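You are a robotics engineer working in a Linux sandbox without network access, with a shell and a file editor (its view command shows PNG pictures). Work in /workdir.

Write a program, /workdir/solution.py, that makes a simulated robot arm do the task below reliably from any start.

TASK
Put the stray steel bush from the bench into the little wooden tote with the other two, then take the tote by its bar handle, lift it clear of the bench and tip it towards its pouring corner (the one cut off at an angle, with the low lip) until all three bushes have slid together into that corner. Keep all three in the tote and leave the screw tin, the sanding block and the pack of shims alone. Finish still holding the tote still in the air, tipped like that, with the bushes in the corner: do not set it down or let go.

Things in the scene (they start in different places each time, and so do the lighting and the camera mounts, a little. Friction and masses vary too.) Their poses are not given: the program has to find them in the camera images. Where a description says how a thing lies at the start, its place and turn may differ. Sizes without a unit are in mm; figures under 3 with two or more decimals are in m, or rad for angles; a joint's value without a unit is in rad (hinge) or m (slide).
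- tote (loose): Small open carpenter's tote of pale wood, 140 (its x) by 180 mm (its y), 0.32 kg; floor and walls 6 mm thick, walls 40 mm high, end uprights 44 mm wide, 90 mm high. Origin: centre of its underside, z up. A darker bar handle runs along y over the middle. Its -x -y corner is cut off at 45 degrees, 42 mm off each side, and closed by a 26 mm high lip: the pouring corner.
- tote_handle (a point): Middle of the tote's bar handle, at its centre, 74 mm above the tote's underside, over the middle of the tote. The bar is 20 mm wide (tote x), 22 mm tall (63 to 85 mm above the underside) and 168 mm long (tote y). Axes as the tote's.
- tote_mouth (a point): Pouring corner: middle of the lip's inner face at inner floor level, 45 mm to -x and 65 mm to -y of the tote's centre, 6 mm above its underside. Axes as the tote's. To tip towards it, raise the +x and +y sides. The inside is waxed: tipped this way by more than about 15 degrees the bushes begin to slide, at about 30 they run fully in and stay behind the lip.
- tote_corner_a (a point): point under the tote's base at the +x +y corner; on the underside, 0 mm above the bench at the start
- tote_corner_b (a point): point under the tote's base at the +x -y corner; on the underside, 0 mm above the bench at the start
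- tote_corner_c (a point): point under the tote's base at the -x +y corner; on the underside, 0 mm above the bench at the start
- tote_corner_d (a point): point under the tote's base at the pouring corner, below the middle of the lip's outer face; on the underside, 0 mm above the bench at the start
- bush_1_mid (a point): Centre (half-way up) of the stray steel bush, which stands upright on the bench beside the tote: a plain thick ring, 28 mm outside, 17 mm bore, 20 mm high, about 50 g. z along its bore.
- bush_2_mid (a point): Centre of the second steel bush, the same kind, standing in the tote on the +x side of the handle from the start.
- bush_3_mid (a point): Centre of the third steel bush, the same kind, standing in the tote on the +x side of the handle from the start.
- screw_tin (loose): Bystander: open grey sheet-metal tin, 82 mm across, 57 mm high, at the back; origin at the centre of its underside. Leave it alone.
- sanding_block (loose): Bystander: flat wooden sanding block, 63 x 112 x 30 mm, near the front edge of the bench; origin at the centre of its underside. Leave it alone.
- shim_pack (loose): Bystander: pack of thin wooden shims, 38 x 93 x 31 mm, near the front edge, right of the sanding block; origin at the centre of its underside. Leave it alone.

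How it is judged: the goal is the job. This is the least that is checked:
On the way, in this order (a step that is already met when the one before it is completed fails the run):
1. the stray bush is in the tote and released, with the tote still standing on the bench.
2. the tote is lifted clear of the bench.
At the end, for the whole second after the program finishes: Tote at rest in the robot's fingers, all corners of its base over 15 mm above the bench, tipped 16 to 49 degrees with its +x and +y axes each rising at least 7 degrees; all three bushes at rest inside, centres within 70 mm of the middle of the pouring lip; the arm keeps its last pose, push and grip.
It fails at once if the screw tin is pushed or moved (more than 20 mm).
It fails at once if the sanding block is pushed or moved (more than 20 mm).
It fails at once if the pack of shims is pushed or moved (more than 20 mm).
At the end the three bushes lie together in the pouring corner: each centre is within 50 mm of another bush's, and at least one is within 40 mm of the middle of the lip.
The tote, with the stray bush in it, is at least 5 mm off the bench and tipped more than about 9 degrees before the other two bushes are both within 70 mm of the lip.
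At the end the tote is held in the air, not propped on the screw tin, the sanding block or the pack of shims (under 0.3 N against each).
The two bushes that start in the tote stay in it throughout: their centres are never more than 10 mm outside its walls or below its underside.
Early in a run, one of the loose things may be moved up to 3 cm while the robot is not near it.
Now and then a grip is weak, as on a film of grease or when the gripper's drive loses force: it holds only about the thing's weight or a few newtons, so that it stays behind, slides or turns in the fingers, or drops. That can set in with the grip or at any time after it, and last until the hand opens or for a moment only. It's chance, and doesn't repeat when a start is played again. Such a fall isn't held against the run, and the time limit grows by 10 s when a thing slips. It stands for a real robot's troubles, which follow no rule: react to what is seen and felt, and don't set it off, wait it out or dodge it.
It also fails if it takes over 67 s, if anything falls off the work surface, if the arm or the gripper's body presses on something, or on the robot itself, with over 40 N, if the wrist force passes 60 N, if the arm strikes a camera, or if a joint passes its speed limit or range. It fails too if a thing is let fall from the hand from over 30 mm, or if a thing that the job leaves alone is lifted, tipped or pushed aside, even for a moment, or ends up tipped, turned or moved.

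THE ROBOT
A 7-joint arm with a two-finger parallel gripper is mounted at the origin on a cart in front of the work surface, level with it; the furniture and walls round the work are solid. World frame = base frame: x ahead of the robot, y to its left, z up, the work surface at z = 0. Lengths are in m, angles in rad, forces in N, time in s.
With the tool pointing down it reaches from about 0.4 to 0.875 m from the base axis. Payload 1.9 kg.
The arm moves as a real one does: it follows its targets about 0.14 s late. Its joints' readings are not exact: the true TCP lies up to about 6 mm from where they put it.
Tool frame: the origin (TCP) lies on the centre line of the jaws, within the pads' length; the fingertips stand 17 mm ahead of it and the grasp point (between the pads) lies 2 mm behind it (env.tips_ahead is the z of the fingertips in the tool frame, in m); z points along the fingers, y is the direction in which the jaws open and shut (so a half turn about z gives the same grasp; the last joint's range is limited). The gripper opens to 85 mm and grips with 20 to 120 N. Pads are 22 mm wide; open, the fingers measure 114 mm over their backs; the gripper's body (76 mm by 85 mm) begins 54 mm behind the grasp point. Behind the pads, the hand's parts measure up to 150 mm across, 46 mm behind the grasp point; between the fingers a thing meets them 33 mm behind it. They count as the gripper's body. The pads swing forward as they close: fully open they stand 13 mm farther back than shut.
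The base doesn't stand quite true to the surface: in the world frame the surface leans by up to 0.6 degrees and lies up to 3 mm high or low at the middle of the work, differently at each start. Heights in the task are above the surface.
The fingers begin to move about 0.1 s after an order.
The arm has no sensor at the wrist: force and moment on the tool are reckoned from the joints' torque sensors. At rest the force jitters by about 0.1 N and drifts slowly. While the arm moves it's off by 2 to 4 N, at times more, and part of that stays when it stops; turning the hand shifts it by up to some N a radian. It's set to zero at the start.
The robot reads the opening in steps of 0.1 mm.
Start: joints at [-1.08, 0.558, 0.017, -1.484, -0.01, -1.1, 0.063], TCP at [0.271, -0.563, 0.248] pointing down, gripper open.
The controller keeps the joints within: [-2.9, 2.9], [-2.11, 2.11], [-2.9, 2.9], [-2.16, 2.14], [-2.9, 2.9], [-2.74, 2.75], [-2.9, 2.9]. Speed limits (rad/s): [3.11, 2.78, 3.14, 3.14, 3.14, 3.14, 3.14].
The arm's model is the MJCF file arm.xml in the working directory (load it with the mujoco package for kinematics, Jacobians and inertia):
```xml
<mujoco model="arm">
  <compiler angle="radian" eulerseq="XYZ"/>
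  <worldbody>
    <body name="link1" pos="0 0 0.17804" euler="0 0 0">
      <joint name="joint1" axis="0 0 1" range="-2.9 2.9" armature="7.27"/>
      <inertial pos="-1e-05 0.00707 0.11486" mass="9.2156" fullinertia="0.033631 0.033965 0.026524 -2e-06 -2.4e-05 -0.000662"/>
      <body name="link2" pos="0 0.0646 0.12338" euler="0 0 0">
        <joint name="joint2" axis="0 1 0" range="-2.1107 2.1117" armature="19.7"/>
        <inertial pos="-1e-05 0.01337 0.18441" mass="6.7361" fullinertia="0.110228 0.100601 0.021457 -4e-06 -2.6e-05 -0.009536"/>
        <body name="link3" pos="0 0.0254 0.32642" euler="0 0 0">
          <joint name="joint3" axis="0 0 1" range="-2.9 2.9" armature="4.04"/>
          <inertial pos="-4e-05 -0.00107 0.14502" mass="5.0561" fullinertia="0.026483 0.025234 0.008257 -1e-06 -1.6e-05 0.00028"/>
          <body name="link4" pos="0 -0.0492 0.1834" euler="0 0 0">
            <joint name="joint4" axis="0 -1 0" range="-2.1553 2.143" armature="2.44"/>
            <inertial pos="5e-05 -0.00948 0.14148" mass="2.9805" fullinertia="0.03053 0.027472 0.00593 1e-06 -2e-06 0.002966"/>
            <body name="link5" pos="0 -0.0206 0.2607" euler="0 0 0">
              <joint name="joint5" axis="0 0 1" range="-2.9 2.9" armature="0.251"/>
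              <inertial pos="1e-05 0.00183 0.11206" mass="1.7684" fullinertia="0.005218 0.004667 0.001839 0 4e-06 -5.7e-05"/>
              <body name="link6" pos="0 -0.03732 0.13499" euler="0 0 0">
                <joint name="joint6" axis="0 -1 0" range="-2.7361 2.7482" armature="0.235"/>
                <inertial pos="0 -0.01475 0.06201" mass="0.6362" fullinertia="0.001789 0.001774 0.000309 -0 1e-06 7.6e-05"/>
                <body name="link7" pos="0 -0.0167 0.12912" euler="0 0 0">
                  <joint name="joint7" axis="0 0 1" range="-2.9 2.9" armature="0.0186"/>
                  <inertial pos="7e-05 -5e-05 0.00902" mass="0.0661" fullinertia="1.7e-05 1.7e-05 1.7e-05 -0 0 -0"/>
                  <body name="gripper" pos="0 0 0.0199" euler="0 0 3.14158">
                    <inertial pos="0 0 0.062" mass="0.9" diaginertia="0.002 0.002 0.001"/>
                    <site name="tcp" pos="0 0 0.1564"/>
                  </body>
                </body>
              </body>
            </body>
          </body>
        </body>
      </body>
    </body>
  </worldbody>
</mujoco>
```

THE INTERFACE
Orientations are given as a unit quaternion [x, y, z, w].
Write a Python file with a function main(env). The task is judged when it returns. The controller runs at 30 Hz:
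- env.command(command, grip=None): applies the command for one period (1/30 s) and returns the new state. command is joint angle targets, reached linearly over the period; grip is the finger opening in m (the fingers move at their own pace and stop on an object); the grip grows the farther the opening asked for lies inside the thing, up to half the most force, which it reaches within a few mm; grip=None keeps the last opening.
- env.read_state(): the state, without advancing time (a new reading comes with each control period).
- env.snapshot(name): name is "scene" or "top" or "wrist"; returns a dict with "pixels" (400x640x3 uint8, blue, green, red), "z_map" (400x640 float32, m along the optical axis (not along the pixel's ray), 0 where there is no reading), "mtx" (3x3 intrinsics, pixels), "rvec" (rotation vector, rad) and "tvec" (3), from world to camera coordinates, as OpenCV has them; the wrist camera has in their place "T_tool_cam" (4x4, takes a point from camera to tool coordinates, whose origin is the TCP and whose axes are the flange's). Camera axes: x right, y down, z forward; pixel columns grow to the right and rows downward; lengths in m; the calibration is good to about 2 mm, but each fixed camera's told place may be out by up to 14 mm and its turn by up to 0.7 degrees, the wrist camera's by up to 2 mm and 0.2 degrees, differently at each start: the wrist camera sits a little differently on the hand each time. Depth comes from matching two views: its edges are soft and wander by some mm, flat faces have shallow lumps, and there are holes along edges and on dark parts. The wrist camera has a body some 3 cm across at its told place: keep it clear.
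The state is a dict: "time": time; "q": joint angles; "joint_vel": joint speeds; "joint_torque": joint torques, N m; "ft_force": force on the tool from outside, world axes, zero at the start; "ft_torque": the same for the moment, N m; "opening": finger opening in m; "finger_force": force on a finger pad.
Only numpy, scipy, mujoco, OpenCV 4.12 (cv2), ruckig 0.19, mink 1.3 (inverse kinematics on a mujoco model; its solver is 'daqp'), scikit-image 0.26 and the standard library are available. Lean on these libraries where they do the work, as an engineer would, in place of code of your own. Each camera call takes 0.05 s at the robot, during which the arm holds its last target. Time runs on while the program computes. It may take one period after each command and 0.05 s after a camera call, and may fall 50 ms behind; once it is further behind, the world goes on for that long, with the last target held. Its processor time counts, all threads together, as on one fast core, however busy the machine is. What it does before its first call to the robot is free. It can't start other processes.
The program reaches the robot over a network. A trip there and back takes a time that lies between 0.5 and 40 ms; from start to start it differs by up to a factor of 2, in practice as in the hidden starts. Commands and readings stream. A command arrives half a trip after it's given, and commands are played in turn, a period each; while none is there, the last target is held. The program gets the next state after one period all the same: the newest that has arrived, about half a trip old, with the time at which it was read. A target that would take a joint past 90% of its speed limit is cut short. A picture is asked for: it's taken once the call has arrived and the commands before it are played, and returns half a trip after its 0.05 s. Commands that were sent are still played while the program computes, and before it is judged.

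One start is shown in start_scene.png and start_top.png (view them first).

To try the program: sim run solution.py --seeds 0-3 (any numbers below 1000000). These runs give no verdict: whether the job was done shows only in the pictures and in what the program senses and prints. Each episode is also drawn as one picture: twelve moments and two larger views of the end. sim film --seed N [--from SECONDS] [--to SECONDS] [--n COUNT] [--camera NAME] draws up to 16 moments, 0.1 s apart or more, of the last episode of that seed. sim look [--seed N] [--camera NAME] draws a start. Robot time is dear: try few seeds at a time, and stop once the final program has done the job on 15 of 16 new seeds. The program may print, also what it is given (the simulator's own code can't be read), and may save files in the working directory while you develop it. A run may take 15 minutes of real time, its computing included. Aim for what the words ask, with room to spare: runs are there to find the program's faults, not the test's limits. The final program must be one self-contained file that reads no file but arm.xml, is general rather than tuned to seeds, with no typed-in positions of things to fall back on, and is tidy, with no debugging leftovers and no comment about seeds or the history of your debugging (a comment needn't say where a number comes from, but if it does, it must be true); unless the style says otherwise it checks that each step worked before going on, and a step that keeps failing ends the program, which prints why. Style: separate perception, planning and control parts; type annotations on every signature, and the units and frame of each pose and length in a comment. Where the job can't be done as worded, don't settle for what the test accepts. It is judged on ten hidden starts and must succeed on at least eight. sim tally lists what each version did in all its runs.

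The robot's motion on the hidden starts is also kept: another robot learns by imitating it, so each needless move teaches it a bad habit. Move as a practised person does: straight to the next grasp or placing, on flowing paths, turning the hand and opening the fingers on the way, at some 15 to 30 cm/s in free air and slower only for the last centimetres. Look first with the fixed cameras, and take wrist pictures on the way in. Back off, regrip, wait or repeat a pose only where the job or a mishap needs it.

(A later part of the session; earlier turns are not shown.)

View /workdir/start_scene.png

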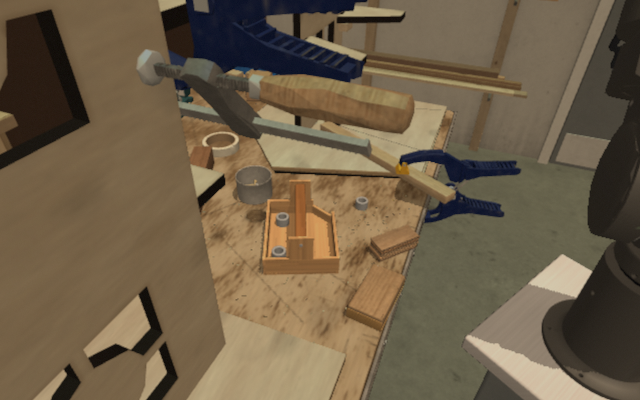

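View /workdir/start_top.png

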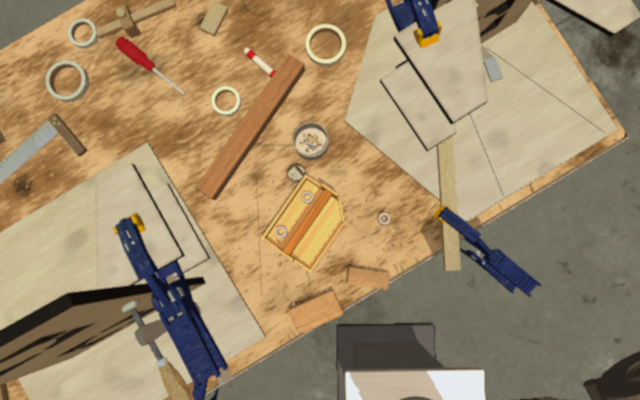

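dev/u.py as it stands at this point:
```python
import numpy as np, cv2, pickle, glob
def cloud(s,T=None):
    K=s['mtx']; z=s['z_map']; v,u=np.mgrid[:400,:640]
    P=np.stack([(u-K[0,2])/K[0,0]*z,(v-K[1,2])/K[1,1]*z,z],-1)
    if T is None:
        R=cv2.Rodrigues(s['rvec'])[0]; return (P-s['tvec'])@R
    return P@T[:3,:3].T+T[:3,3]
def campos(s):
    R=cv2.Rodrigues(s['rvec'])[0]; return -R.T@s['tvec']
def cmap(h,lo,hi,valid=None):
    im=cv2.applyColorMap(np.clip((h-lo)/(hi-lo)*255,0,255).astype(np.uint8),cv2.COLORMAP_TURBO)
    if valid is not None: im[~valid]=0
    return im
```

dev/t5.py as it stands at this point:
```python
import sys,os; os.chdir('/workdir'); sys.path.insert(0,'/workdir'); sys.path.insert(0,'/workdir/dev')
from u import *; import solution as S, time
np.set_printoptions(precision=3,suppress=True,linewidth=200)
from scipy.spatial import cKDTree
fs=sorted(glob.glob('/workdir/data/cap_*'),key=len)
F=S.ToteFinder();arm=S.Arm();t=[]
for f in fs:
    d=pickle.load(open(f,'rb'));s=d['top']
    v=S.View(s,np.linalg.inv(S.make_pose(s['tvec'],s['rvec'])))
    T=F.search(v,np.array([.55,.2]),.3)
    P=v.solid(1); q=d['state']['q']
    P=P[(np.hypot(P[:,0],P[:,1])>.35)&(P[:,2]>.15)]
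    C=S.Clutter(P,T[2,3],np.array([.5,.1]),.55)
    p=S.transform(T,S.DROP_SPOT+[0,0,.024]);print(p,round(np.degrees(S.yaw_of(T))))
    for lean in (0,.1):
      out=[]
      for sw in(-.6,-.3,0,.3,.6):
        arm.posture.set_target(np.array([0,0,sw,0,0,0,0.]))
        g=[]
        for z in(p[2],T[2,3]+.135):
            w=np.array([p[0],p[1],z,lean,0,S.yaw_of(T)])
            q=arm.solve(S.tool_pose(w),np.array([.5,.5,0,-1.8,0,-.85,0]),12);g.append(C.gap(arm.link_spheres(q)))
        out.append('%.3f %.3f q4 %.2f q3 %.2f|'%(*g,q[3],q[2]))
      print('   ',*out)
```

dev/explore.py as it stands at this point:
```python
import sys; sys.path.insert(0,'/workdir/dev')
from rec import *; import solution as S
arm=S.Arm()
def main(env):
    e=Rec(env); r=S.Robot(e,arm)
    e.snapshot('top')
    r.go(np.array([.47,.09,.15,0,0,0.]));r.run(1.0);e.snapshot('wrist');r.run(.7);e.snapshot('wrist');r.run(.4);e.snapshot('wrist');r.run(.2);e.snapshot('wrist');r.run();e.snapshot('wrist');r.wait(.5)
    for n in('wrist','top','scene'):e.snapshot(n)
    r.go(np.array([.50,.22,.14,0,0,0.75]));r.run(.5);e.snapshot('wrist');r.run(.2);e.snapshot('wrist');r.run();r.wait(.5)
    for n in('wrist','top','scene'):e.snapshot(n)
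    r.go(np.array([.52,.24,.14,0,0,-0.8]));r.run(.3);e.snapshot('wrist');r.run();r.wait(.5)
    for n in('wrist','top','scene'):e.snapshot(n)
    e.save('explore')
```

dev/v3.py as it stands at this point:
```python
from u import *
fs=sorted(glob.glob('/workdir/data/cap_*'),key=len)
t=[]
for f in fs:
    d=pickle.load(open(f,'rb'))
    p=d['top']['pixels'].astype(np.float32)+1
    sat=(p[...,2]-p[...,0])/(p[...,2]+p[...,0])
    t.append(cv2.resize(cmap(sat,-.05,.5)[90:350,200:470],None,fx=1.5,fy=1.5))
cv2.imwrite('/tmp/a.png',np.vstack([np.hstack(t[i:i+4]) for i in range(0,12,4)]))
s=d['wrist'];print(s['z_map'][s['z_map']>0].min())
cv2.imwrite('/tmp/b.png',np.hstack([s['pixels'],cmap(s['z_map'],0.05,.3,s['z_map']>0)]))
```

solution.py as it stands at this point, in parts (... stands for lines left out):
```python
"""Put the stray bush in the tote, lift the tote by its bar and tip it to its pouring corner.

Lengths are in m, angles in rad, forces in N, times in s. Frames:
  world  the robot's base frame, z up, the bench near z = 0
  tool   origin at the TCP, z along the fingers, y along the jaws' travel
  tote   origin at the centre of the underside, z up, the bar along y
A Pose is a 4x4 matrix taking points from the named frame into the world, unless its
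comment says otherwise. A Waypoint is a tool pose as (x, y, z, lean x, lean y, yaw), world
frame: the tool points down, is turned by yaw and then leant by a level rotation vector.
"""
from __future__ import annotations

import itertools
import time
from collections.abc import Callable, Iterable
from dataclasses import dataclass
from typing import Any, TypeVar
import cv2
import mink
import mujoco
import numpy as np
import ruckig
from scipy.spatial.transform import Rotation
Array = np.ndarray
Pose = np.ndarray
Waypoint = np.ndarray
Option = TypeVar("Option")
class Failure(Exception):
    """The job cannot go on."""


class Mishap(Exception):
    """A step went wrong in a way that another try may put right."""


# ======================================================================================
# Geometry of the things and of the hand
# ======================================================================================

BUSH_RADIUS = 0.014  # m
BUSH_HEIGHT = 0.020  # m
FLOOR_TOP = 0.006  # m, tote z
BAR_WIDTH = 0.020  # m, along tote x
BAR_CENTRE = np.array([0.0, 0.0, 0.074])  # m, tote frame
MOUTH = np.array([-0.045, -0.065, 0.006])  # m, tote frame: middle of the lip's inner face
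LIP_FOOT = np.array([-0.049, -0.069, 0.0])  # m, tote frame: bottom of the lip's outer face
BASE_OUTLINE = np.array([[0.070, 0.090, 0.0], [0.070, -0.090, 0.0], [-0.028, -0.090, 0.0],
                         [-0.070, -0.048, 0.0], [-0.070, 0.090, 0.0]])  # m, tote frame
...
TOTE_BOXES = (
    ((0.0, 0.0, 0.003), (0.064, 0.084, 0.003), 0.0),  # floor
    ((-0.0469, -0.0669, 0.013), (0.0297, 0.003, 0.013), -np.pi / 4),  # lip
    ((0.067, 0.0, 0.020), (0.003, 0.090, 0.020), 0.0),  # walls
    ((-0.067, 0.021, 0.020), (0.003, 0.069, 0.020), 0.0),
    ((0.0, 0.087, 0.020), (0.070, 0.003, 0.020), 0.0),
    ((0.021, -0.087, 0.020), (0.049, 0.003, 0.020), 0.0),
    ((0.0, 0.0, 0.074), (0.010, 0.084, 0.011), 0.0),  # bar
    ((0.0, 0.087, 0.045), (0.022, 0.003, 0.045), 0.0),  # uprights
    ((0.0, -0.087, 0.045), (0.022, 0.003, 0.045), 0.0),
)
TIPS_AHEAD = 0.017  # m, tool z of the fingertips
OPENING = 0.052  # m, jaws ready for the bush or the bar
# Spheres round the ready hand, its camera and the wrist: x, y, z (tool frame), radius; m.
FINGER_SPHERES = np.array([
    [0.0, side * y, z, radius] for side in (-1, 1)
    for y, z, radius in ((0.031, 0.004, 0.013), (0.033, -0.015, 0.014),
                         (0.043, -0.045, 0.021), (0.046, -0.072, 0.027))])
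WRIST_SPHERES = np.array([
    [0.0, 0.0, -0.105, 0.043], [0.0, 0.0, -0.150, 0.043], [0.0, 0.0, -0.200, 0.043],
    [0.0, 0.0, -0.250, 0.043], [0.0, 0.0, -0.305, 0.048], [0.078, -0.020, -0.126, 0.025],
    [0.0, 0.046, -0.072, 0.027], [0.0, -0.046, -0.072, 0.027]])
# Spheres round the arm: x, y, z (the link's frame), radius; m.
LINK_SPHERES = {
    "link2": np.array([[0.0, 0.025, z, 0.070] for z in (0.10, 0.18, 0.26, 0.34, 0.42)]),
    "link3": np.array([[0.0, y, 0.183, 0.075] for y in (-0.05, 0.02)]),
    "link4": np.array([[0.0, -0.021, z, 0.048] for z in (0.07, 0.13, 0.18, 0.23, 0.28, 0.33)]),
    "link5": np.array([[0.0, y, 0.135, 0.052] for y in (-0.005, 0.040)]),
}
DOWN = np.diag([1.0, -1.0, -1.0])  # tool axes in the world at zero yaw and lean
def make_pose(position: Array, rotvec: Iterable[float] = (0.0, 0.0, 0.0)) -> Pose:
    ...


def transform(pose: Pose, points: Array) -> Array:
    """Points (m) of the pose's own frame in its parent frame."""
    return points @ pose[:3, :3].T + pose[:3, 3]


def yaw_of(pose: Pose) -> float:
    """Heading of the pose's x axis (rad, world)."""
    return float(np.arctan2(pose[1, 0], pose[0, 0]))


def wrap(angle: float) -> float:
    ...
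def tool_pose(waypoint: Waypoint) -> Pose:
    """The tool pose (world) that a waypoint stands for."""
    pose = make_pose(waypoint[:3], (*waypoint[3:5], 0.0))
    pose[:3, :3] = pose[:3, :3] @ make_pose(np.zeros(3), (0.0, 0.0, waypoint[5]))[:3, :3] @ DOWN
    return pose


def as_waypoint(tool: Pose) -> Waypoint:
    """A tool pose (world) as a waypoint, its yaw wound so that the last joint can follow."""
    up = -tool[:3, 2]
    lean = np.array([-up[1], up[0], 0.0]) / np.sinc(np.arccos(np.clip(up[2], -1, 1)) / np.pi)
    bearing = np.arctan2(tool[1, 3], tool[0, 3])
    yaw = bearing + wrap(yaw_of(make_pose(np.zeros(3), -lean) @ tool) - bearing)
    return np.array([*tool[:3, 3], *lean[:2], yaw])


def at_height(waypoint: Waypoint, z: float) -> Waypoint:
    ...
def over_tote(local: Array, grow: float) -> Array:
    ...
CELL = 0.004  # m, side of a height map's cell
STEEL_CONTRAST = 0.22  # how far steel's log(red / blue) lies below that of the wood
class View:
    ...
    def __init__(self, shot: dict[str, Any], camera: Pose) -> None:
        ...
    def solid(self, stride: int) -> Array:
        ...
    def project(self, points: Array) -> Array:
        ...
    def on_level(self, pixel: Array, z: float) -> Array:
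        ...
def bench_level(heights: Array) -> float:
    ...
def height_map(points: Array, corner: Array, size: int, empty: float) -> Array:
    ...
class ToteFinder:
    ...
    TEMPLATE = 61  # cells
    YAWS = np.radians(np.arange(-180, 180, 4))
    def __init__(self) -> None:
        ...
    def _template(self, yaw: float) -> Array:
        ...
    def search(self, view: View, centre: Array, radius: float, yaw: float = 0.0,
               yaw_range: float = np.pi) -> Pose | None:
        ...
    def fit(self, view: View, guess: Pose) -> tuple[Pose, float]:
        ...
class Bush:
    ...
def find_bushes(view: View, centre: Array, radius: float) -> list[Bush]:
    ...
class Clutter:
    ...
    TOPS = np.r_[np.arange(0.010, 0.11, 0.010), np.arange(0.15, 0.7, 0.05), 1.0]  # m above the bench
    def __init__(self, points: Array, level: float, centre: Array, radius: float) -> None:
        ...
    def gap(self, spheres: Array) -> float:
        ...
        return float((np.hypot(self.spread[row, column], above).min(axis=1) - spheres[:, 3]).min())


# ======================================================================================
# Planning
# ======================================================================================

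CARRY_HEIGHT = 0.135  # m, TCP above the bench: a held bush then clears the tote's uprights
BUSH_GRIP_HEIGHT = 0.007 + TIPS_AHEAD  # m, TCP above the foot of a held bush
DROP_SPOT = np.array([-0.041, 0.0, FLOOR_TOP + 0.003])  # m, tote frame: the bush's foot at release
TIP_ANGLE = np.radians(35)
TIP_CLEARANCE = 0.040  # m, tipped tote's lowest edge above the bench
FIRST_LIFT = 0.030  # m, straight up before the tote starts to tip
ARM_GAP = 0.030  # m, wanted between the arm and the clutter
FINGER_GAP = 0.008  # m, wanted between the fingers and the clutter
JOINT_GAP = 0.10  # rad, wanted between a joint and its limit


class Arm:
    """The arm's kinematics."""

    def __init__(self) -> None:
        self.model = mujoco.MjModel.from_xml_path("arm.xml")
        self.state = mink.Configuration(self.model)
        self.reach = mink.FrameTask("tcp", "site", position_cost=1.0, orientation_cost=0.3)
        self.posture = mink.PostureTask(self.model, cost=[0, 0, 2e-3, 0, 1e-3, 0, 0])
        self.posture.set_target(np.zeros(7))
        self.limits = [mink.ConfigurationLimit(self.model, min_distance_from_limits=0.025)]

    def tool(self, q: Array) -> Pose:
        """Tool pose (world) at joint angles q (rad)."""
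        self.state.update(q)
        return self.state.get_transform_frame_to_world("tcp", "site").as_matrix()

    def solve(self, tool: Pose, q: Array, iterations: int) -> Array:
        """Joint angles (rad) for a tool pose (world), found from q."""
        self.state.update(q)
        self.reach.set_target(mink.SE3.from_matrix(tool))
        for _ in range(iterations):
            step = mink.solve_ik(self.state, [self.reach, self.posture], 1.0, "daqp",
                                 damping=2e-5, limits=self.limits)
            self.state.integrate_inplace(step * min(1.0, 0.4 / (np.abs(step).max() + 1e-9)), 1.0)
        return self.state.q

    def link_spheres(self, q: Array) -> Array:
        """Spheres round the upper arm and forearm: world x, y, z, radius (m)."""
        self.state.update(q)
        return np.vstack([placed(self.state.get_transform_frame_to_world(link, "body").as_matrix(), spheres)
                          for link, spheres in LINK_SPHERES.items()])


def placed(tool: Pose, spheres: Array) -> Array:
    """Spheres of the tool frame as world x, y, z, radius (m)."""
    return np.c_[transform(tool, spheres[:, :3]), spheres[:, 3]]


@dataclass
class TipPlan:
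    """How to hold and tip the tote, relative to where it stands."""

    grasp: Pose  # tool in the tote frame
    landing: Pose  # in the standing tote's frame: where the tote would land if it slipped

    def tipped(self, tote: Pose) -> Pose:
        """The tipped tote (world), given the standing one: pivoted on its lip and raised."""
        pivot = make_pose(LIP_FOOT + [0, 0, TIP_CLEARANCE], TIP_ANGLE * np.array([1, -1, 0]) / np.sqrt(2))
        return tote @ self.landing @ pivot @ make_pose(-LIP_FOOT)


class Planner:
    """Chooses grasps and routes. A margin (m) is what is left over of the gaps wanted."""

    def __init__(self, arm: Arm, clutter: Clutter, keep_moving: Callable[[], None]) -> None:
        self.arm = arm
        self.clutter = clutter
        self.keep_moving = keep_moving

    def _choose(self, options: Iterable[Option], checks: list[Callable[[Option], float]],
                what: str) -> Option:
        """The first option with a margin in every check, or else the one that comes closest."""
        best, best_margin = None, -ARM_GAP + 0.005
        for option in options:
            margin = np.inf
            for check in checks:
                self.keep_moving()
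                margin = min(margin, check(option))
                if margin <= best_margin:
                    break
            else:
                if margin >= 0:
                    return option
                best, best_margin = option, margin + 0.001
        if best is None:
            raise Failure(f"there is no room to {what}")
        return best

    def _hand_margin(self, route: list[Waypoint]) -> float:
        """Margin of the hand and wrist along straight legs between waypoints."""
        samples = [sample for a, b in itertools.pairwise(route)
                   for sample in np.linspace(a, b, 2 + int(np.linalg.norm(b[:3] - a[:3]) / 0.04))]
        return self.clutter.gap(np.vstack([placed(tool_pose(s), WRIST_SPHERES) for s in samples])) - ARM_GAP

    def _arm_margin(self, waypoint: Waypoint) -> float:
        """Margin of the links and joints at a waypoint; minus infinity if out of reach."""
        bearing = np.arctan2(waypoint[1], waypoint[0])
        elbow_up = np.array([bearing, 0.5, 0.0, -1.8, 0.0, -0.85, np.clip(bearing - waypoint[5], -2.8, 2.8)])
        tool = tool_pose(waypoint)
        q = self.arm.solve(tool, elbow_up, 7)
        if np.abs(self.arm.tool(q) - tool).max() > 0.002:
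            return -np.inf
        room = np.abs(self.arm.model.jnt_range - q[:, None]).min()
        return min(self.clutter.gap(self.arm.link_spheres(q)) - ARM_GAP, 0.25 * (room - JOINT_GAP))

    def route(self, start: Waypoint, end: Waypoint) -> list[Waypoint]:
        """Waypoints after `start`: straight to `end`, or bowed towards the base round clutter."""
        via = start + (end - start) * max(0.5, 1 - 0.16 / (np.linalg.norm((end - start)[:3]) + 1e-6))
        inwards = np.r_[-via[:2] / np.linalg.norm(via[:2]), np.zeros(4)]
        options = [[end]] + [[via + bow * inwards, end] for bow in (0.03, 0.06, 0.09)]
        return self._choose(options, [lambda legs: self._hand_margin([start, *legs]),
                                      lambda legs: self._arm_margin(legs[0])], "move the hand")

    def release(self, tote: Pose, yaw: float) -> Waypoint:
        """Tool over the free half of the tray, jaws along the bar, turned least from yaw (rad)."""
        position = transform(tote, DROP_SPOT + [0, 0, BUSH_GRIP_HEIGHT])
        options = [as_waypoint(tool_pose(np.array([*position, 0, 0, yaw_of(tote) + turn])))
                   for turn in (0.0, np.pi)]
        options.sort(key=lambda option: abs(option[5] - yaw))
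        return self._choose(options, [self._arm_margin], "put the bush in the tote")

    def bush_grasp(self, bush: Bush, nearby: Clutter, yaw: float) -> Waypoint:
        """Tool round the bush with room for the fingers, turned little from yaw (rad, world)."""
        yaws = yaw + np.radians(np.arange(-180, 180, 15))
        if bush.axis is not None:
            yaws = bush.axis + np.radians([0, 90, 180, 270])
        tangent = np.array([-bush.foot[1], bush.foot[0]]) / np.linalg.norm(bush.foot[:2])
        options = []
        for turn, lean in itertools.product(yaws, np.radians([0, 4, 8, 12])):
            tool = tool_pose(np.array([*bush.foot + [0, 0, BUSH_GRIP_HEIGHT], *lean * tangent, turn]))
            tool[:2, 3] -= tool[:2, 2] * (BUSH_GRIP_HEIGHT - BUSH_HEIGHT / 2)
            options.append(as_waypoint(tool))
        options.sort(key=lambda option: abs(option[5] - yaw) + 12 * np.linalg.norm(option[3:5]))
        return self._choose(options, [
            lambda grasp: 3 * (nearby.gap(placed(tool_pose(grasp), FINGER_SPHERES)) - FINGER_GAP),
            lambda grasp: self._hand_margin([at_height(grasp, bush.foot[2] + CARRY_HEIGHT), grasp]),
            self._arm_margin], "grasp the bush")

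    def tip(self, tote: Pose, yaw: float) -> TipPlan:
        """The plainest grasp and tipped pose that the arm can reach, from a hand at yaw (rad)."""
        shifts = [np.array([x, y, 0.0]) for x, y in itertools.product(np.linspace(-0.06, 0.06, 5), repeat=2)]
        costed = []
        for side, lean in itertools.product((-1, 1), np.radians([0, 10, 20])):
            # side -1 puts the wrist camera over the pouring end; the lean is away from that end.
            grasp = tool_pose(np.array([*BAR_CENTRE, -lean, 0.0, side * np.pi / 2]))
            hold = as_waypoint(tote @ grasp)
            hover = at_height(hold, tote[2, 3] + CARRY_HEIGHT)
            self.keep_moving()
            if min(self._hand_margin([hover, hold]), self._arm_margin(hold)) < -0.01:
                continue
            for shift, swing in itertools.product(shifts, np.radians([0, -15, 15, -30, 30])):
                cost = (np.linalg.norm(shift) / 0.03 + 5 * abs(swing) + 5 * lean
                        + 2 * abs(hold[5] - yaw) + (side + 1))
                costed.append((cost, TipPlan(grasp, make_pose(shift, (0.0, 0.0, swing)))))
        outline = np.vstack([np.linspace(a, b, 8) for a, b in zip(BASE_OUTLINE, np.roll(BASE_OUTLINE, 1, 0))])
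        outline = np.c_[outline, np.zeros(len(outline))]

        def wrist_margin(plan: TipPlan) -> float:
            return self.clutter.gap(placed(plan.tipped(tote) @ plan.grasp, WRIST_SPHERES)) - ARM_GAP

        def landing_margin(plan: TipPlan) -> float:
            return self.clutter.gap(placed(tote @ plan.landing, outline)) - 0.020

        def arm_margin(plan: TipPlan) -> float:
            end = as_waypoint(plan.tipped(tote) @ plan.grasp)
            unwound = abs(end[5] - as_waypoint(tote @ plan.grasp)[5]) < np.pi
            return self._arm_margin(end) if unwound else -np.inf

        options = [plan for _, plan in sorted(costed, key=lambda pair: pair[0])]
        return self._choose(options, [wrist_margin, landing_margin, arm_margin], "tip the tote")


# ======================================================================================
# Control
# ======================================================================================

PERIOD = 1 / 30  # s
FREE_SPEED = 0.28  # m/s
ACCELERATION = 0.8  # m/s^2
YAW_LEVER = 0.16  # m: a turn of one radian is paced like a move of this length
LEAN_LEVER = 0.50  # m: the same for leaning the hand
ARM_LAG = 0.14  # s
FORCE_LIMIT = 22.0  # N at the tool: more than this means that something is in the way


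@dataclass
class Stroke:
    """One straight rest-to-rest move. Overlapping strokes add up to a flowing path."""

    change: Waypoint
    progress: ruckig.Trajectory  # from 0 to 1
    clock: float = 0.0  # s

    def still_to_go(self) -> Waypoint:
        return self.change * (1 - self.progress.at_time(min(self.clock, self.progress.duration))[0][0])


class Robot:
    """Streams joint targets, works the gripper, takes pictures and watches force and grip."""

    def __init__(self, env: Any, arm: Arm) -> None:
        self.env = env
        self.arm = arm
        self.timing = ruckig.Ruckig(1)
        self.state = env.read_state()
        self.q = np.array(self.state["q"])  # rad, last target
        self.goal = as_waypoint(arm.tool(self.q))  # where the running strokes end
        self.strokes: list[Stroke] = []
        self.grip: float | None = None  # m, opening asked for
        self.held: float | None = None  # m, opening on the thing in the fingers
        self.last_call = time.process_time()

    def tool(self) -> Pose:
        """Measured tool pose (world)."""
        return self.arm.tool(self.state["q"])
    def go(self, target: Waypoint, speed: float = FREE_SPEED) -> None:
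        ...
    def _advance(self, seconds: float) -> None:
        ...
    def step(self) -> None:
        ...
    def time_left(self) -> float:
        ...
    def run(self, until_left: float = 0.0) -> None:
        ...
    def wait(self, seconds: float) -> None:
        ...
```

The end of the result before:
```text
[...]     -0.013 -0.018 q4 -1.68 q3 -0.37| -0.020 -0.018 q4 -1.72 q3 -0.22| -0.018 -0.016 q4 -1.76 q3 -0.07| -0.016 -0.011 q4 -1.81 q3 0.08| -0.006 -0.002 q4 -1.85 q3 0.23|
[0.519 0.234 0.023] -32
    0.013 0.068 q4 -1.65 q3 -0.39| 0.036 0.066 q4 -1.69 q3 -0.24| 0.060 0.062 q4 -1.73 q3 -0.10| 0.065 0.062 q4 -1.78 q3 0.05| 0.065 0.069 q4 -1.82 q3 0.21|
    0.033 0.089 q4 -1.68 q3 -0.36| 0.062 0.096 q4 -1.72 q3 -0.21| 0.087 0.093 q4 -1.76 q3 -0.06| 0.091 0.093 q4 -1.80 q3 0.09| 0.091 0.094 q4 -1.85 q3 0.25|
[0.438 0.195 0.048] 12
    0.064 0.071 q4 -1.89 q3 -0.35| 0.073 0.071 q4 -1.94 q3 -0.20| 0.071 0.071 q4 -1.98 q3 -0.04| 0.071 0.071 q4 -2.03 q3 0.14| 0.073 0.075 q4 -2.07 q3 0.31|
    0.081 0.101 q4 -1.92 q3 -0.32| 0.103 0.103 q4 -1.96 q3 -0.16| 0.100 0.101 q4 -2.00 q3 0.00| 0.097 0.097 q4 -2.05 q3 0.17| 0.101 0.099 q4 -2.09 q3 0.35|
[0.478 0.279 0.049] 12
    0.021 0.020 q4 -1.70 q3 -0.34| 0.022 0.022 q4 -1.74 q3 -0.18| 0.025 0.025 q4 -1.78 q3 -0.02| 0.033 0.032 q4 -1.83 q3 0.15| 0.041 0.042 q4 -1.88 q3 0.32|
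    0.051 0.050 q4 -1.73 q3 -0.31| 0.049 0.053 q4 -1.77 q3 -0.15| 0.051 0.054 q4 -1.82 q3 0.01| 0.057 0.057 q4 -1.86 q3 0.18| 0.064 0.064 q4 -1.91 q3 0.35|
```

```bash
cd /workdir; sed -i 's/for sw in(-.6,-.3,0,.3,.6)/for sw in(0,.4,.7,1.,1.3)/; s/for lean in (0,.1)/arm.posture.set_cost([0,0,3e-3,0,0,0,0])\n    for lean in (0,)/; s/q4 %.2f q3 %.2f|/q1 %.2f q4 %.2f q5 %.2f q6 %.2f q7 %.2f|/; s/q\[3\],q\[2\]/q[0],q[3],q[4],q[5],q[6]/' dev/t5.py; python dev/t5.py
```

```text
[0.507 0.294 0.051] -40
    -0.006 -0.008 q1 0.62 q4 -1.68 q5 0.04 q6 -0.85 q7 1.25| 0.005 0.001 q1 0.39 q4 -1.77 q5 -0.20 q6 -0.84 q7 1.46| 0.020 0.012 q1 0.20 q4 -1.84 q5 -0.36 q6 -0.85 q7 1.62| 0.037 0.024 q1 0.03 q4 -1.90 q5 -0.51 q6 -0.89 q7 1.77| 0.051 0.041 q1 -0.14 q4 -1.95 q5 -0.65 q6 -0.96 q7 1.93|
[0.493 0.292 0.026] -36
    0.001 0.004 q1 0.63 q4 -1.74 q5 0.04 q6 -0.78 q7 1.19| 0.016 0.013 q1 0.40 q4 -1.83 q5 -0.21 q6 -0.77 q7 1.42| 0.033 0.024 q1 0.22 q4 -1.90 q5 -0.39 q6 -0.78 q7 1.59| 0.048 0.041 q1 0.04 q4 -1.96 q5 -0.55 q6 -0.83 q7 1.75| 0.061 0.052 q1 -0.13 q4 -2.01 q5 -0.70 q6 -0.90 q7 1.91|
[0.502 0.219 0.036] 12
    0.060 0.060 q1 0.48 q4 -1.81 q5 0.01 q6 -0.76 q7 0.26| 0.071 0.068 q1 0.23 q4 -1.91 q5 -0.24 q6 -0.75 q7 0.49| 0.089 0.078 q1 0.04 q4 -1.98 q5 -0.40 q6 -0.77 q7 0.66| 0.101 0.088 q1 -0.15 q4 -2.04 q5 -0.56 q6 -0.82 q7 0.83| 0.109 0.103 q1 -0.33 q4 -2.09 q5 -0.70 q6 -0.91 q7 0.99|
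[0.513 0.304 0.042] -52
    -0.014 -0.013 q1 0.63 q4 -1.65 q5 0.05 q6 -0.85 q7 1.46| -0.006 -0.006 q1 0.41 q4 -1.74 q5 -0.20 q6 -0.83 q7 1.67| 0.008 0.004 q1 0.24 q4 -1.81 q5 -0.36 q6 -0.85 q7 1.83| 0.025 0.017 q1 0.06 q4 -1.87 q5 -0.52 q6 -0.89 q7 1.99| 0.041 0.030 q1 -0.10 q4 -1.93 q5 -0.66 q6 -0.96 q7 2.14|
[0.489 0.212 0.027] 44
    0.089 0.089 q1 0.47 q4 -1.87 q5 -0.01 q6 -0.72 q7 -0.29| 0.101 0.097 q1 0.22 q4 -1.96 q5 -0.26 q6 -0.71 q7 -0.05| 0.117 0.105 q1 0.02 q4 -2.03 q5 -0.43 q6 -0.73 q7 0.13| 0.128 0.117 q1 -0.17 q4 -2.09 q5 -0.58 q6 -0.78 q7 0.30| 0.128 0.124 q1 -0.32 q4 -2.13 q5 -0.70 q6 -0.85 q7 0.44|
[0.497 0.313 0.029] -24
    -0.023 -0.026 q1 0.64 q4 -1.70 q5 0.03 q6 -0.80 q7 1.01| -0.012 -0.012 q1 0.42 q4 -1.79 q5 -0.23 q6 -0.79 q7 1.24| 0.006 0.002 q1 0.24 q4 -1.86 q5 -0.40 q6 -0.81 q7 1.41| 0.024 0.014 q1 0.06 q4 -1.92 q5 -0.56 q6 -0.86 q7 1.57| 0.035 0.026 q1 -0.11 q4 -1.97 q5 -0.72 q6 -0.94 q7 1.73|
[0.551 0.258 0.031] -56
    0.042 0.059 q1 0.54 q4 -1.62 q5 0.06 q6 -0.84 q7 1.42| 0.059 0.059 q1 0.32 q4 -1.71 q5 -0.20 q6 -0.83 q7 1.64| 0.061 0.061 q1 0.15 q4 -1.78 q5 -0.38 q6 -0.85 q7 1.81| 0.073 0.069 q1 -0.02 q4 -1.85 q5 -0.54 q6 -0.89 q7 1.96| 0.087 0.080 q1 -0.19 q4 -1.90 q5 -0.69 q6 -0.96 q7 2.12|
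[0.419 0.286 0.035] -48
    -0.004 -0.004 q1 0.72 q4 -1.91 q5 0.06 q6 -0.71 q7 1.45| -0.002 0.001 q1 0.48 q4 -2.00 q5 -0.18 q6 -0.69 q7 1.68| 0.010 0.009 q1 0.29 q4 -2.06 q5 -0.33 q6 -0.70 q7 1.84| 0.021 0.017 q1 0.10 q4 -2.12 q5 -0.47 q6 -0.73 q7 2.00| 0.021 0.021 q1 0.07 q4 -2.13 q5 -0.50 q6 -0.74 q7 2.03|
[0.469 0.324 0.038] -36
    -0.043 -0.038 q1 0.70 q4 -1.74 q5 0.04 q6 -0.80 q7 1.26| -0.018 -0.018 q1 0.47 q4 -1.83 q5 -0.21 q6 -0.79 q7 1.48| -0.011 -0.013 q1 0.29 q4 -1.90 q5 -0.37 q6 -0.80 q7 1.64| 0.003 -0.004 q1 0.10 q4 -1.96 q5 -0.52 q6 -0.84 q7 1.80| 0.018 0.006 q1 -0.06 q4 -2.01 q5 -0.67 q6 -0.91 q7 1.96|
[0.519 0.234 0.023] -32
    0.065 0.062 q1 0.51 q4 -1.75 q5 0.04 q6 -0.77 q7 1.01| 0.072 0.068 q1 0.28 q4 -1.84 q5 -0.22 q6 -0.76 q7 1.24| 0.081 0.078 q1 0.10 q4 -1.91 q5 -0.40 q6 -0.77 q7 1.41| 0.098 0.088 q1 -0.08 q4 -1.97 q5 -0.56 q6 -0.82 q7 1.58| 0.114 0.102 q1 -0.25 q4 -2.03 q5 -0.71 q6 -0.90 q7 1.75|
[0.438 0.195 0.048] 12
    0.071 0.071 q1 0.50 q4 -1.99 q5 0.01 q6 -0.70 q7 0.27| 0.077 0.073 q1 0.23 q4 -2.08 q5 -0.21 q6 -0.69 q7 0.49| 0.077 0.075 q1 0.07 q4 -2.13 q5 -0.32 q6 -0.70 q7 0.62| 0.077 0.075 q1 0.07 q4 -2.13 q5 -0.32 q6 -0.70 q7 0.62| 0.077 0.075 q1 0.07 q4 -2.13 q5 -0.32 q6 -0.70 q7 0.62|
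[0.478 0.279 0.049] 12
    0.025 0.029 q1 0.60 q4 -1.79 q5 0.01 q6 -0.79 q7 0.38| 0.044 0.041 q1 0.35 q4 -1.88 q5 -0.23 q6 -0.79 q7 0.60| 0.056 0.049 q1 0.15 q4 -1.95 q5 -0.39 q6 -0.81 q7 0.76| 0.068 0.056 q1 -0.04 q4 -2.01 q5 -0.53 q6 -0.85 q7 0.92| 0.080 0.068 q1 -0.21 q4 -2.06 q5 -0.67 q6 -0.93 q7 1.08|
```

```bash
cd /workdir; python - <<'E'
s=open('solution.py').read()
s=s.replace('''comment says otherwise. A Waypoint is a tool pose as (x, y, z, lean x, lean y, yaw), world
frame: the tool points down, is turned by yaw and then leant by a level rotation vector.
''','''comment says otherwise. A Waypoint is (x, y, z, lean x, lean y, yaw, swivel), world frame:
the tool points down, is turned by yaw and then leant by a level rotation vector; swivel
is the third joint's angle, which swings the elbow aside.
''')
s=s.replace('''[0.078, -0.020, -0.126, 0.025],
    [0.0, 0.046, -0.072, 0.027], [0.0, -0.046, -0.072, 0.027]])''','''[0.078, -0.020, -0.126, 0.022]])''')
s=s.replace("def as_waypoint(tool: Pose) -> Waypoint:","def as_waypoint(tool: Pose, swivel: float) -> Waypoint:").replace("*lean[:2], yaw])","*lean[:2], yaw, swivel])")
s=s[:s.index('CARRY_HEIGHT = ')]+'''CARRY_HEIGHT = 0.135  # m, TCP above the bench: a held bush then clears the tote's uprights
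BUSH_GRIP_HEIGHT = 0.007 + TIPS_AHEAD  # m, TCP above the foot of the bush it grips
DROP_SPOT = np.array([-0.040, 0.0, FLOOR_TOP + 0.003])  # m, tote frame: the bush's foot at release
TIP_ANGLE = np.radians(35)
TIP_AXIS = np.array([1.0, -1.0, 0.0]) / np.sqrt(2)  # tote frame, along the lip
TIP_CLEARANCE = 0.040  # m, tipped tote's lowest edge above the bench
FIRST_LIFT = 0.030  # m, straight up before the tote starts to tip
ARM_GAP = 0.030  # m, wanted between the arm and the clutter
FINGER_GAP = 0.010  # m, wanted between the fingers and the clutter
LANDING_GAP = 0.020  # m, wanted between the clutter and the place under the lifted tote
JOINT_GAP = 0.08  # rad, wanted between a joint and its limit
SWIVELS = (-0.8, -0.4, 0.0, 0.4, 0.8, 1.2)  # rad


class Arm:
    """The arm's kinematics."""

    def __init__(self) -> None:
        self.model = mujoco.MjModel.from_xml_path("arm.xml")
        self.state = mink.Configuration(self.model)
        self.reach = mink.FrameTask("tcp", "site", position_cost=1.0, orientation_cost=0.3)
        self.posture = mink.PostureTask(self.model, cost=[0, 0, 0.01, 0, 0, 0, 0])
        self.limits = [mink.ConfigurationLimit(self.model, min_distance_from_limits=0.025)]

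    def tool(self, q: Array) -> Pose:
        """Tool pose (world) at joint angles q (rad)."""
        self.state.update(q)
        return self.state.get_transform_frame_to_world("tcp", "site").as_matrix()

    def solve(self, waypoint: Waypoint, q: Array, iterations: int) -> Array:
        """Joint angles (rad) for a waypoint, found from joint angles q (rad)."""
        self.state.update(q)
        self.reach.set_target(mink.SE3.from_matrix(tool_pose(waypoint)))
        self.posture.set_target(np.eye(7)[2] * waypoint[6])
        for _ in range(iterations):
            step = mink.solve_ik(self.state, [self.reach, self.posture], 1.0, "daqp",
                                 damping=1e-5, limits=self.limits)
            self.state.integrate_inplace(step * min(1.0, 0.5 / (np.abs(step).max() + 1e-9)), 1.0)
        return self.state.q

    def spheres(self, q: Array) -> Array:
        """Spheres round the links at joint angles q (rad): world x, y, z, radius (m)."""
        self.state.update(q)
        return np.vstack([placed(self.state.get_transform_frame_to_world(link, "body").as_matrix(), spheres)
                          for link, spheres in LINK_SPHERES.items()])


@dataclass
class TipPlan:
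    """How to hold and tip the tote, relative to where it stands."""

    grasp: Pose  # tool in the tote frame
    grasp_swivel: float  # rad
    landing: Pose  # in the standing tote's frame: where the tipped tote would land if it slipped
    clearance: float  # m, tipped tote's lowest edge above the bench
    end_swivel: float  # rad

    def hold(self, tote: Pose) -> Waypoint:
        """The hand on the bar of the standing tote."""
        return as_waypoint(tote @ self.grasp, self.grasp_swivel)

    def end(self, tote: Pose) -> Waypoint:
        """The hand once the tote, standing at `tote`, is raised and pivoted on its lip."""
        pivot = make_pose(LIP_FOOT + [0, 0, self.clearance], TIP_ANGLE * TIP_AXIS) @ make_pose(-LIP_FOOT)
        return as_waypoint(tote @ self.landing @ pivot @ self.grasp, self.end_swivel)


class Planner:
    """Chooses grasps and routes. A check gives the share of the wanted gap that an option lacks."""

    def __init__(self, arm: Arm, clutter: Clutter, keep_moving: Callable[[], None]) -> None:
        self.arm = arm
        self.clutter = clutter
        self.keep_moving = keep_moving

    def _choose(self, options: list[tuple[float, Option]], checks: list[Callable[[Option], float]],
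                what: str) -> Option:
        """Of (effort, option) pairs, the one that best trades effort against lacking room."""
        best, best_cost = None, np.inf
        for cost, option in sorted(options, key=lambda pair: pair[0]):
            if cost >= best_cost:
                break
            for check in checks:
                self.keep_moving()
                lack = max(check(option), 0.0)
                cost += 15 * lack ** 2 if lack < 1 else np.inf
                if cost >= best_cost:
                    break
            else:
                best, best_cost = option, cost
        if best is None:
            raise Failure(f"there is no room to {what}")
        return best

    def _wrist_lack(self, *waypoints: Waypoint) -> float:
        spheres = np.vstack([placed(tool_pose(waypoint), WRIST_SPHERES) for waypoint in waypoints])
        return 1 - self.clutter.gap(spheres) / ARM_GAP

    def _arm_lack(self, *waypoints: Waypoint) -> float:
        """Worst lack of room for the links and joints along a row of nearby waypoints."""
        x, y, *_, yaw, swivel = waypoints[0]
        bearing = np.arctan2(y, x)
        q = np.array([bearing - 0.6 * swivel, 0.6, swivel, -1.8, -0.5 * swivel, -0.8,  # elbow up
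                      np.clip(bearing - yaw + 0.5 * swivel, -2.8, 2.8)])
        lack = -np.inf
        for index, waypoint in enumerate(waypoints):
            q = self.arm.solve(waypoint, q, 3 if index else 4)
            if np.abs(self.arm.tool(q) - tool_pose(waypoint)).max() > 0.003:
                return np.inf
            lack = max(lack, 1 - self.clutter.gap(self.arm.spheres(q)) / ARM_GAP,
                       1 - np.abs(self.arm.model.jnt_range - q[:, None]).min() / JOINT_GAP,
                       1 + q[5] / 0.25)  # the wrist stays bent, away from its singularity
            if lack >= 1:
                break
        return lack

    def route(self, start: Waypoint, end: Waypoint) -> list[Waypoint]:
        """Waypoints after `start`: straight to `end`, or bowed towards the base round clutter."""
        via = start + (end - start) * max(0.5, 1 - 0.16 / (np.linalg.norm((end - start)[:3]) + 1e-6))
        inwards = np.r_[-via[:2] / np.linalg.norm(via[:2]), np.zeros(5)]
        options = [(0.0, [end])] + [(bow / 0.03, [via + bow * inwards, end]) for bow in (0.03, 0.06, 0.09)]

        def lack(legs: list[Waypoint]) -> float:
            samples = [sample for a, b in itertools.pairwise([start, *legs])
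                       for sample in np.linspace(a, b, 2 + int(np.linalg.norm(b[:3] - a[:3]) / 0.04))[1:]]
            return max(self._wrist_lack(*samples), self._arm_lack(*samples[-5:]))

        return self._choose(options, [lack], "move the hand")

    def bush_grasp(self, bush: Bush, nearby: Clutter, like: Waypoint) -> Waypoint:
        """The hand round the bush with room for the fingers, turned and leant much as `like`."""
        yaws = like[5] + np.radians(np.arange(-180, 180, 15))
        if bush.axis is not None:
            yaws = bush.axis + np.radians([0, 90, 180, 270])
        middle = bush.foot + [0, 0, BUSH_HEIGHT / 2]
        options = []
        for yaw, pitch in itertools.product(yaws, np.radians([0, -6, 6, -12, 12])):
            tool = (make_pose(middle, (0.0, 0.0, yaw)) @ make_pose(np.zeros(3), (0.0, pitch, 0.0))
                    @ make_pose([0, 0, BUSH_GRIP_HEIGHT - BUSH_HEIGHT / 2], (np.pi, 0.0, 0.0)))
            grasp = as_waypoint(tool, 0.0)
            effort = 1.5 * abs(grasp[5] - like[5]) + 6 * abs(pitch) + 3 * np.linalg.norm(grasp[3:5] - like[3:5])
            options += [(effort + 2 * abs(swivel - like[6]), np.r_[grasp[:6], swivel]) for swivel in SWIVELS]
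        top = bush.foot[2] + CARRY_HEIGHT
        return self._choose(options, [
            lambda grasp: 0.7 * (1 - nearby.gap(placed(tool_pose(grasp), FINGER_SPHERES)) / FINGER_GAP),
            lambda grasp: self._wrist_lack(grasp, at_height(grasp, top)),
            lambda grasp: self._arm_lack(grasp, at_height(grasp, top))], "grasp the bush")

    def release(self, tote: Pose, bush_in_tool: Pose, like: Waypoint) -> Waypoint:
        """The hand with the bush just above the free half of the tray, jaws along the bar.

        `bush_in_tool` is in the tool frame, with its origin at the bush's foot and z up.
        """
        options = []
        for turn, along, across in itertools.product((0.0, np.pi), np.radians([0, -6, 6, -12, 12]),
                                                     np.radians([0, -6, 5])):
            tool = tote @ tool_pose(np.array([0, 0, 0, along, across, turn, 0]))
            bush = tool @ bush_in_tool
            slant = np.linalg.norm(bush[:2, 2])
            tool[:3, 3] += transform(tote, DROP_SPOT + [0, 0, BUSH_RADIUS * slant]) - bush[:3, 3]
            spot = as_waypoint(tool, 0.0)
            effort = abs(spot[5] - like[5]) + 10 * slant + 8 * abs(along) + 16 * abs(across)
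            options += [(effort + 2 * abs(swivel - like[6]), np.r_[spot[:6], swivel]) for swivel in SWIVELS]
        top = tote[2, 3] + CARRY_HEIGHT
        return self._choose(options, [lambda spot: self._wrist_lack(spot, at_height(spot, top)),
                                      lambda spot: self._arm_lack(spot, at_height(spot, top))],
                            "put the bush in the tote")

    def tip(self, tote: Pose, like: Waypoint) -> TipPlan:
        """The plainest grasp of the bar and tipped pose that the arm can reach, coming from `like`."""
        top = tote[2, 3] + CARRY_HEIGHT
        holds = []
        for side, lean in itertools.product((-1, 1), np.radians([0, 10, 20, 30])):
            # Side -1 puts the wrist camera over the pouring end; the lean is away from that end.
            grasp = tool_pose(np.array([*BAR_CENTRE, -lean, 0.0, side * np.pi / 2, 0.0]))
            costs = []
            for swivel in SWIVELS:
                self.keep_moving()
                hold = as_waypoint(tote @ grasp, swivel)
                ends = hold, at_height(hold, top)
                lack = max(self._wrist_lack(*ends), self._arm_lack(*ends), 0.0)
                if lack < 1:
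                    costs.append((15 * lack ** 2 + 4 * lean + 2 * abs(hold[5] - like[5]) + (side + 1)
                                  + abs(swivel - like[6]), swivel))
            if costs:
                holds.append((*min(costs), grasp))
        outline = np.vstack([np.linspace(a, b, 8) for a, b in zip(BASE_OUTLINE, np.roll(BASE_OUTLINE, 1, 0))])
        outline = np.c_[outline, np.zeros(len(outline))]
        landings = []
        for x, y, swing in itertools.product(*[np.linspace(-0.06, 0.06, 5)] * 2, np.radians([0, -20, 20, 40])):
            self.keep_moving()
            landing = make_pose([x, y, 0.0], (0.0, 0.0, swing))
            lack = max(1 - self.clutter.gap(placed(tote @ landing, outline)) / LANDING_GAP, 0.0)
            landings.append((8 * lack ** 2 + np.hypot(x, y) / 0.04 + 3 * abs(swing), landing, lack))
        options = [(hold_cost + landing_cost + rise / 0.015 + abs(swivel - hold_swivel),
                    TipPlan(grasp, hold_swivel, landing, TIP_CLEARANCE + rise, swivel))
                   for hold_cost, hold_swivel, grasp in holds for landing_cost, landing, lack in landings
                   for rise in (0.0, 0.035) if rise or lack < 0.7 for swivel in SWIVELS]

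        def wrist_lack(plan: TipPlan) -> float:
            end = plan.end(tote)
            wrist = transform(tool_pose(end), WRIST_SPHERES[4, :3])
            folded = np.linalg.norm(wrist - SHOULDER) < SHORTEST_REACH + 0.045 * plan.end_swivel
            return np.inf if folded else self._wrist_lack(end)

        def arm_lack(plan: TipPlan) -> float:
            return self._arm_lack(*np.linspace(plan.end(tote), plan.hold(tote), 4)[:-1])

        return self._choose(options, [wrist_lack, arm_lack], "tip the tote")
'''+s[s.index('\n\n# ======================================================================================\n# Control'):]
s=s.replace('''def yaw_of(''','''def placed(pose: Pose, spheres: Array) -> Array:
    """Spheres (x, y, z, radius; m) of the pose's own frame in its parent frame."""
    return np.c_[transform(pose, spheres[:, :3]), spheres[:, 3]]


def yaw_of(''')
s=s.replace('''DOWN = ''','''SHOULDER = np.array([0.0, 0.0, 0.301])  # m, world
SHORTEST_REACH = 0.44  # m, shoulder to wrist with the elbow fully bent and no swivel
DOWN = ''',1)
open('solution.py','w').write(s)
E
cat > dev/t6.py <<'E'
import sys,os; os.chdir('/workdir'); sys.path.insert(0,'/workdir'); sys.path.insert(0,'/workdir/dev')
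from u import *; import solution as S, time
np.set_printoptions(precision=2,suppress=True,linewidth=200)
cv2.setNumThreads(1)
from scipy.spatial import cKDTree
fs=sorted(glob.glob('/workdir/data/cap_*'),key=len)
F=S.ToteFinder();arm=S.Arm();t=[]
def gaps(C,ws):
    x,y,*_,yaw,sw=ws[0];b=np.arctan2(y,x);q=np.array([b,.6,sw,-1.8,0,-.8,np.clip(b-yaw,-2.8,2.8)]);g=[];Q=[]
    for w in ws:
        q=arm.solve(w,q,10);Q.append(q);g.append(min(C.gap(arm.spheres(q)),C.gap(S.placed(S.tool_pose(w),S.WRIST_SPHERES))))
    return 'gap %.3f'%min(g),np.array(Q)
for f in fs:
    d=pickle.load(open(f,'rb'));s=d['top']
    v=S.View(s,np.linalg.inv(S.make_pose(s['tvec'],s['rvec'])))
    T=F.search(v,np.array([.55,.2]),.3)
    B=[b for b in S.find_bushes(v,T[:3,3],.35) if not S.over_tote(S.transform(np.linalg.inv(T),b.foot),0)][0]
    P=v.solid(1); q=d['state']['q']
    P=P[np.hypot(P[:,0],P[:,1])>.25]; sp=arm.spheres(q)
    hi=P[:,2]>.2; k=np.ones(len(P),bool);k[hi]=cKDTree(sp[:,:3]).query(P[hi])[0]>.13;P=P[k]
    Pn=P[np.linalg.norm(P[:,:2]-B.foot[:2],axis=1)>.024]
    C=S.Clutter(Pn[~S.over_tote(S.transform(np.linalg.inv(T),Pn),.012)],T[2,3],np.array([.5,.1]),.55)
    N=S.Clutter(Pn[Pn[:,2]<.12],B.foot[2],B.foot,.12)
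    pl=S.Planner(arm,C,lambda:None)
    st=S.as_waypoint(arm.tool(q),0)
    print('tote',T[:2,3],round(np.degrees(S.yaw_of(T))),'bush',B.foot)
    try:
        t1=time.process_time()
        like=st.copy();like[5]=S.yaw_of(T)
        g=pl.bush_grasp(B,N,like);ro=pl.route(st,S.at_height(g,.135));t2=time.process_time()
        print('   grasp',g,gaps(C,[g])[0],'finger %.3f'%N.gap(S.placed(S.tool_pose(g),S.FINGER_SPHERES)),len(ro),round(t2-t1,3))
        r=pl.release(T,np.linalg.inv(S.tool_pose(g))@S.make_pose(B.foot),g);ro=pl.route(S.at_height(g,.135),S.at_height(r,.135));t3=time.process_time()
        print('   rel  ',r,gaps(C,[r,S.at_height(r,.135)])[0],len(ro),round(t3-t2,3))
        t2=time.process_time();p=pl.tip(T,r);dt=time.process_time()-t2;ga,Q=gaps(C,np.linspace(p.hold(T),p.end(T),10))
        print('   tip',S.as_waypoint(p.grasp,p.grasp_swivel)[3:],p.landing[:2,3],round(np.degrees(S.yaw_of(p.landing))),p.clearance,ga,Q[0],Q[-1],round(dt,3))
    except S.Failure as e: print(e)
E
OMP_NUM_THREADS=1 python dev/t6.py
```

```text
tote [0.54 0.27] -40 bush [0.53 0.11 0.01]
   grasp [ 0.53  0.11  0.04 -0.    0.   -0.7   0.  ] gap 0.054 finger 0.017 1 0.016
   rel   [ 0.51  0.29  0.05  0.   -0.   -0.7   0.8 ] gap 0.028 1 0.014
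   tip [ 0.   -0.   -1.57  0.  ] [ 0.06 -0.03] 40 0.04 gap 0.036 [ 0.52  0.71  0.   -1.69 -0.   -0.74  2.79] [ 0.65  0.7  -0.8  -1.96  1.56 -0.84  0.4 ] 0.144
tote [0.53 0.27] -36 bush [ 0.49  0.02 -0.01]
   grasp [ 0.49  0.02  0.02 -0.    0.   -0.89  0.  ] gap 0.039 finger 0.022 1 0.016
   rel   [ 0.49  0.29  0.03  0.   -0.   -0.63  0.8 ] gap 0.041 1 0.012
   tip [ 0.   -0.   -1.57  0.  ] [0.06 0.  ] 40 0.04 gap 0.041 [ 0.53  0.73  0.   -1.73 -0.   -0.68  2.73] [ 0.65  0.78 -0.8  -1.92  1.61 -0.9   0.35] 0.262
tote [0.54 0.23] 12 bush [0.48 0.06 0.  ]
   grasp [ 0.48  0.06  0.02 -0.   -0.    0.21  0.  ] gap 0.071 finger 0.045 1 0.015
   rel   [ 0.5   0.22  0.04  0.   -0.    0.21  0.  ] gap 0.060 1 0.008
   tip [ 0.   -0.   -1.57  0.  ] [0. 0.] 0 0.04 gap 0.071 [ 0.46  0.71  0.   -1.73 -0.   -0.69  1.82] [ 0.37  0.57 -0.4  -1.99  1.35 -0.71  0.3 ] 0.054
tote [0.54 0.27] -52 bush [0.47 0.1  0.01]
   grasp [ 0.47  0.1   0.03 -0.    0.   -0.91  0.  ] gap 0.079 finger 0.028 1 0.018
   rel   [ 0.51  0.3   0.04  0.   -0.   -0.91  1.2 ] gap 0.041 1 0.015
   tip [-0.17 -0.    1.57  1.2 ] [0.06 0.03] 0 0.04 gap 0.018 [-0.21  0.92  1.2  -1.82 -0.85 -1.26  0.64] [ 0.66  0.54  0.   -2.06 -1.03 -0.51  0.94] 0.446
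tote [0.52 0.24] 44 bush [ 0.47  0.09 -0.01]
   grasp [ 0.47  0.09  0.02 -0.   -0.    0.77  0.  ] gap 0.082 finger 0.036 1 0.018
   rel   [ 0.49  0.21  0.03  0.   -0.    0.77  0.  ] gap 0.088 1 0.007
   tip [ 0.   -0.   -1.57  0.  ] [0. 0.] 0 0.04 gap 0.032 [ 0.49  0.71  0.   -1.79 -0.   -0.65  1.3 ] [ 0.04  0.6   0.   -1.84  0.85 -0.87  0.22] 0.061
tote [0.53 0.3 ] -24 bush [ 0.44  0.03 -0.01]
   grasp [ 0.44  0.03  0.01 -0.    0.   -0.42 -0.4 ] gap 0.063 finger 0.034 1 0.021
   rel   [ 0.5   0.31  0.03  0.   -0.   -0.42  1.2 ] gap 0.032 1 0.02
   tip [ 0.   -0.    1.57  1.2 ] [ 0.06 -0.03] 40 0.07500000000000001 gap 0.058 [-0.23  0.88  1.2  -1.97 -0.98 -1.04  0.29] [-0.45  0.42  0.8  -2.12  0.46 -0.31 -2.03] 0.41
tote [0.57 0.22] -56 bush [ 0.58  0.04 -0.01]
   grasp [ 0.58  0.05  0.02 -0.21 -0.01  1.64  0.  ] gap 0.031 finger 0.010 2 0.062
   rel   [ 0.55  0.26  0.03  0.   -0.    2.16  0.  ] gap 0.061 1 0.008
   tip [-0.17 -0.    1.57  0.  ] [ 0.03 -0.03] 0 0.04 gap 0.034 [ 0.44  0.84  0.   -1.49 -0.03 -0.99 -0.13] [ 0.93  0.61 -0.4  -2.11 -0.79 -0.3   0.81] 0.127
tote [0.45 0.26] -48 bush [0.43 0.07 0.  ]
   grasp [ 0.43  0.07  0.03 -0.    0.   -0.84 -0.4 ] gap 0.066 finger 0.038 1 0.025
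   rel   [ 0.42  0.28  0.04  0.13 -0.02 -0.84 -0.4 ] gap 0.033 1 0.026
   tip [-0.17 -0.    1.57  0.8 ] [0.06 0.06] 20 0.07500000000000001 gap 0.006 [ 0.03  0.67  0.8  -2.02 -0.6  -0.91  0.46] [ 1.24  0.66 -0.8  -1.99  0.67 -0.28 -1.  ] 0.518
tote [0.5 0.3] -36 bush [0.52 0.11 0.  ]
   grasp [ 0.52  0.11  0.03 -0.    0.   -0.63  0.  ] gap 0.060 finger 0.042 1 0.016
   rel   [ 0.47  0.32  0.04  0.05  0.07 -0.63  1.2 ] gap 0.031 1 0.041
   tip [ 0.   -0.    1.57  1.2 ] [0.06 0.  ] -20 0.04 gap 0.010 [-0.22  0.82  1.2  -2.04 -0.96 -0.99  0.55] [ 1.21  0.71 -0.62 -2.13 -1.16 -0.12  1.33] 0.14
tote [0.55 0.21] -32 bush [ 0.48 -0.04 -0.01]
   grasp [ 0.48 -0.04  0.02 -0.2  -0.05 -1.34 -0.4 ] gap 0.015 finger 0.011 1 0.065
   rel   [ 0.52  0.23  0.03  0.   -0.   -0.56  0.  ] gap 0.066 1 0.011
   tip [-0.17 -0.   -1.57  0.  ] [0. 0.] 0 0.04 gap 0.038 [ 0.47  0.8   0.   -1.61 -0.12 -0.88  2.68] [ 1.11  0.76 -0.8  -1.98  1.08 -0.27  1.75] 0.068
tote [0.48 0.2 ] 12 bush [0.55 0.06 0.02]
   grasp [ 0.55  0.06  0.04 -0.    0.   -0.05  0.  ] gap 0.048 finger 0.015 2 0.022
   rel   [ 0.44  0.2   0.05  0.   -0.    0.21  0.  ] gap 0.071 1 0.008
   tip [ 0.   -0.   -1.57  0.  ] [0. 0.] 20 0.04 gap 0.074 [ 0.47  0.61 -0.   -1.92  0.   -0.61  1.83] [-0.03  0.46  0.   -2.05  0.96 -0.76  0.22] 0.057
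tote [0.52 0.29] 12 bush [0.5  0.15 0.01]
   grasp [ 0.5   0.15  0.04 -0.   -0.    0.21  0.  ] gap 0.080 finger 0.009 1 0.015
   rel   [ 0.48  0.28  0.05  0.   -0.    0.21  0.  ] gap 0.029 1 0.008
   tip [ 0.   -0.   -1.57  0.  ] [0. 0.] 0 0.04 gap 0.029 [ 0.56  0.7   0.   -1.71 -0.   -0.73  1.93] [ 0.77  0.7  -0.8  -1.96  1.54 -0.89  0.35] 0.052
```

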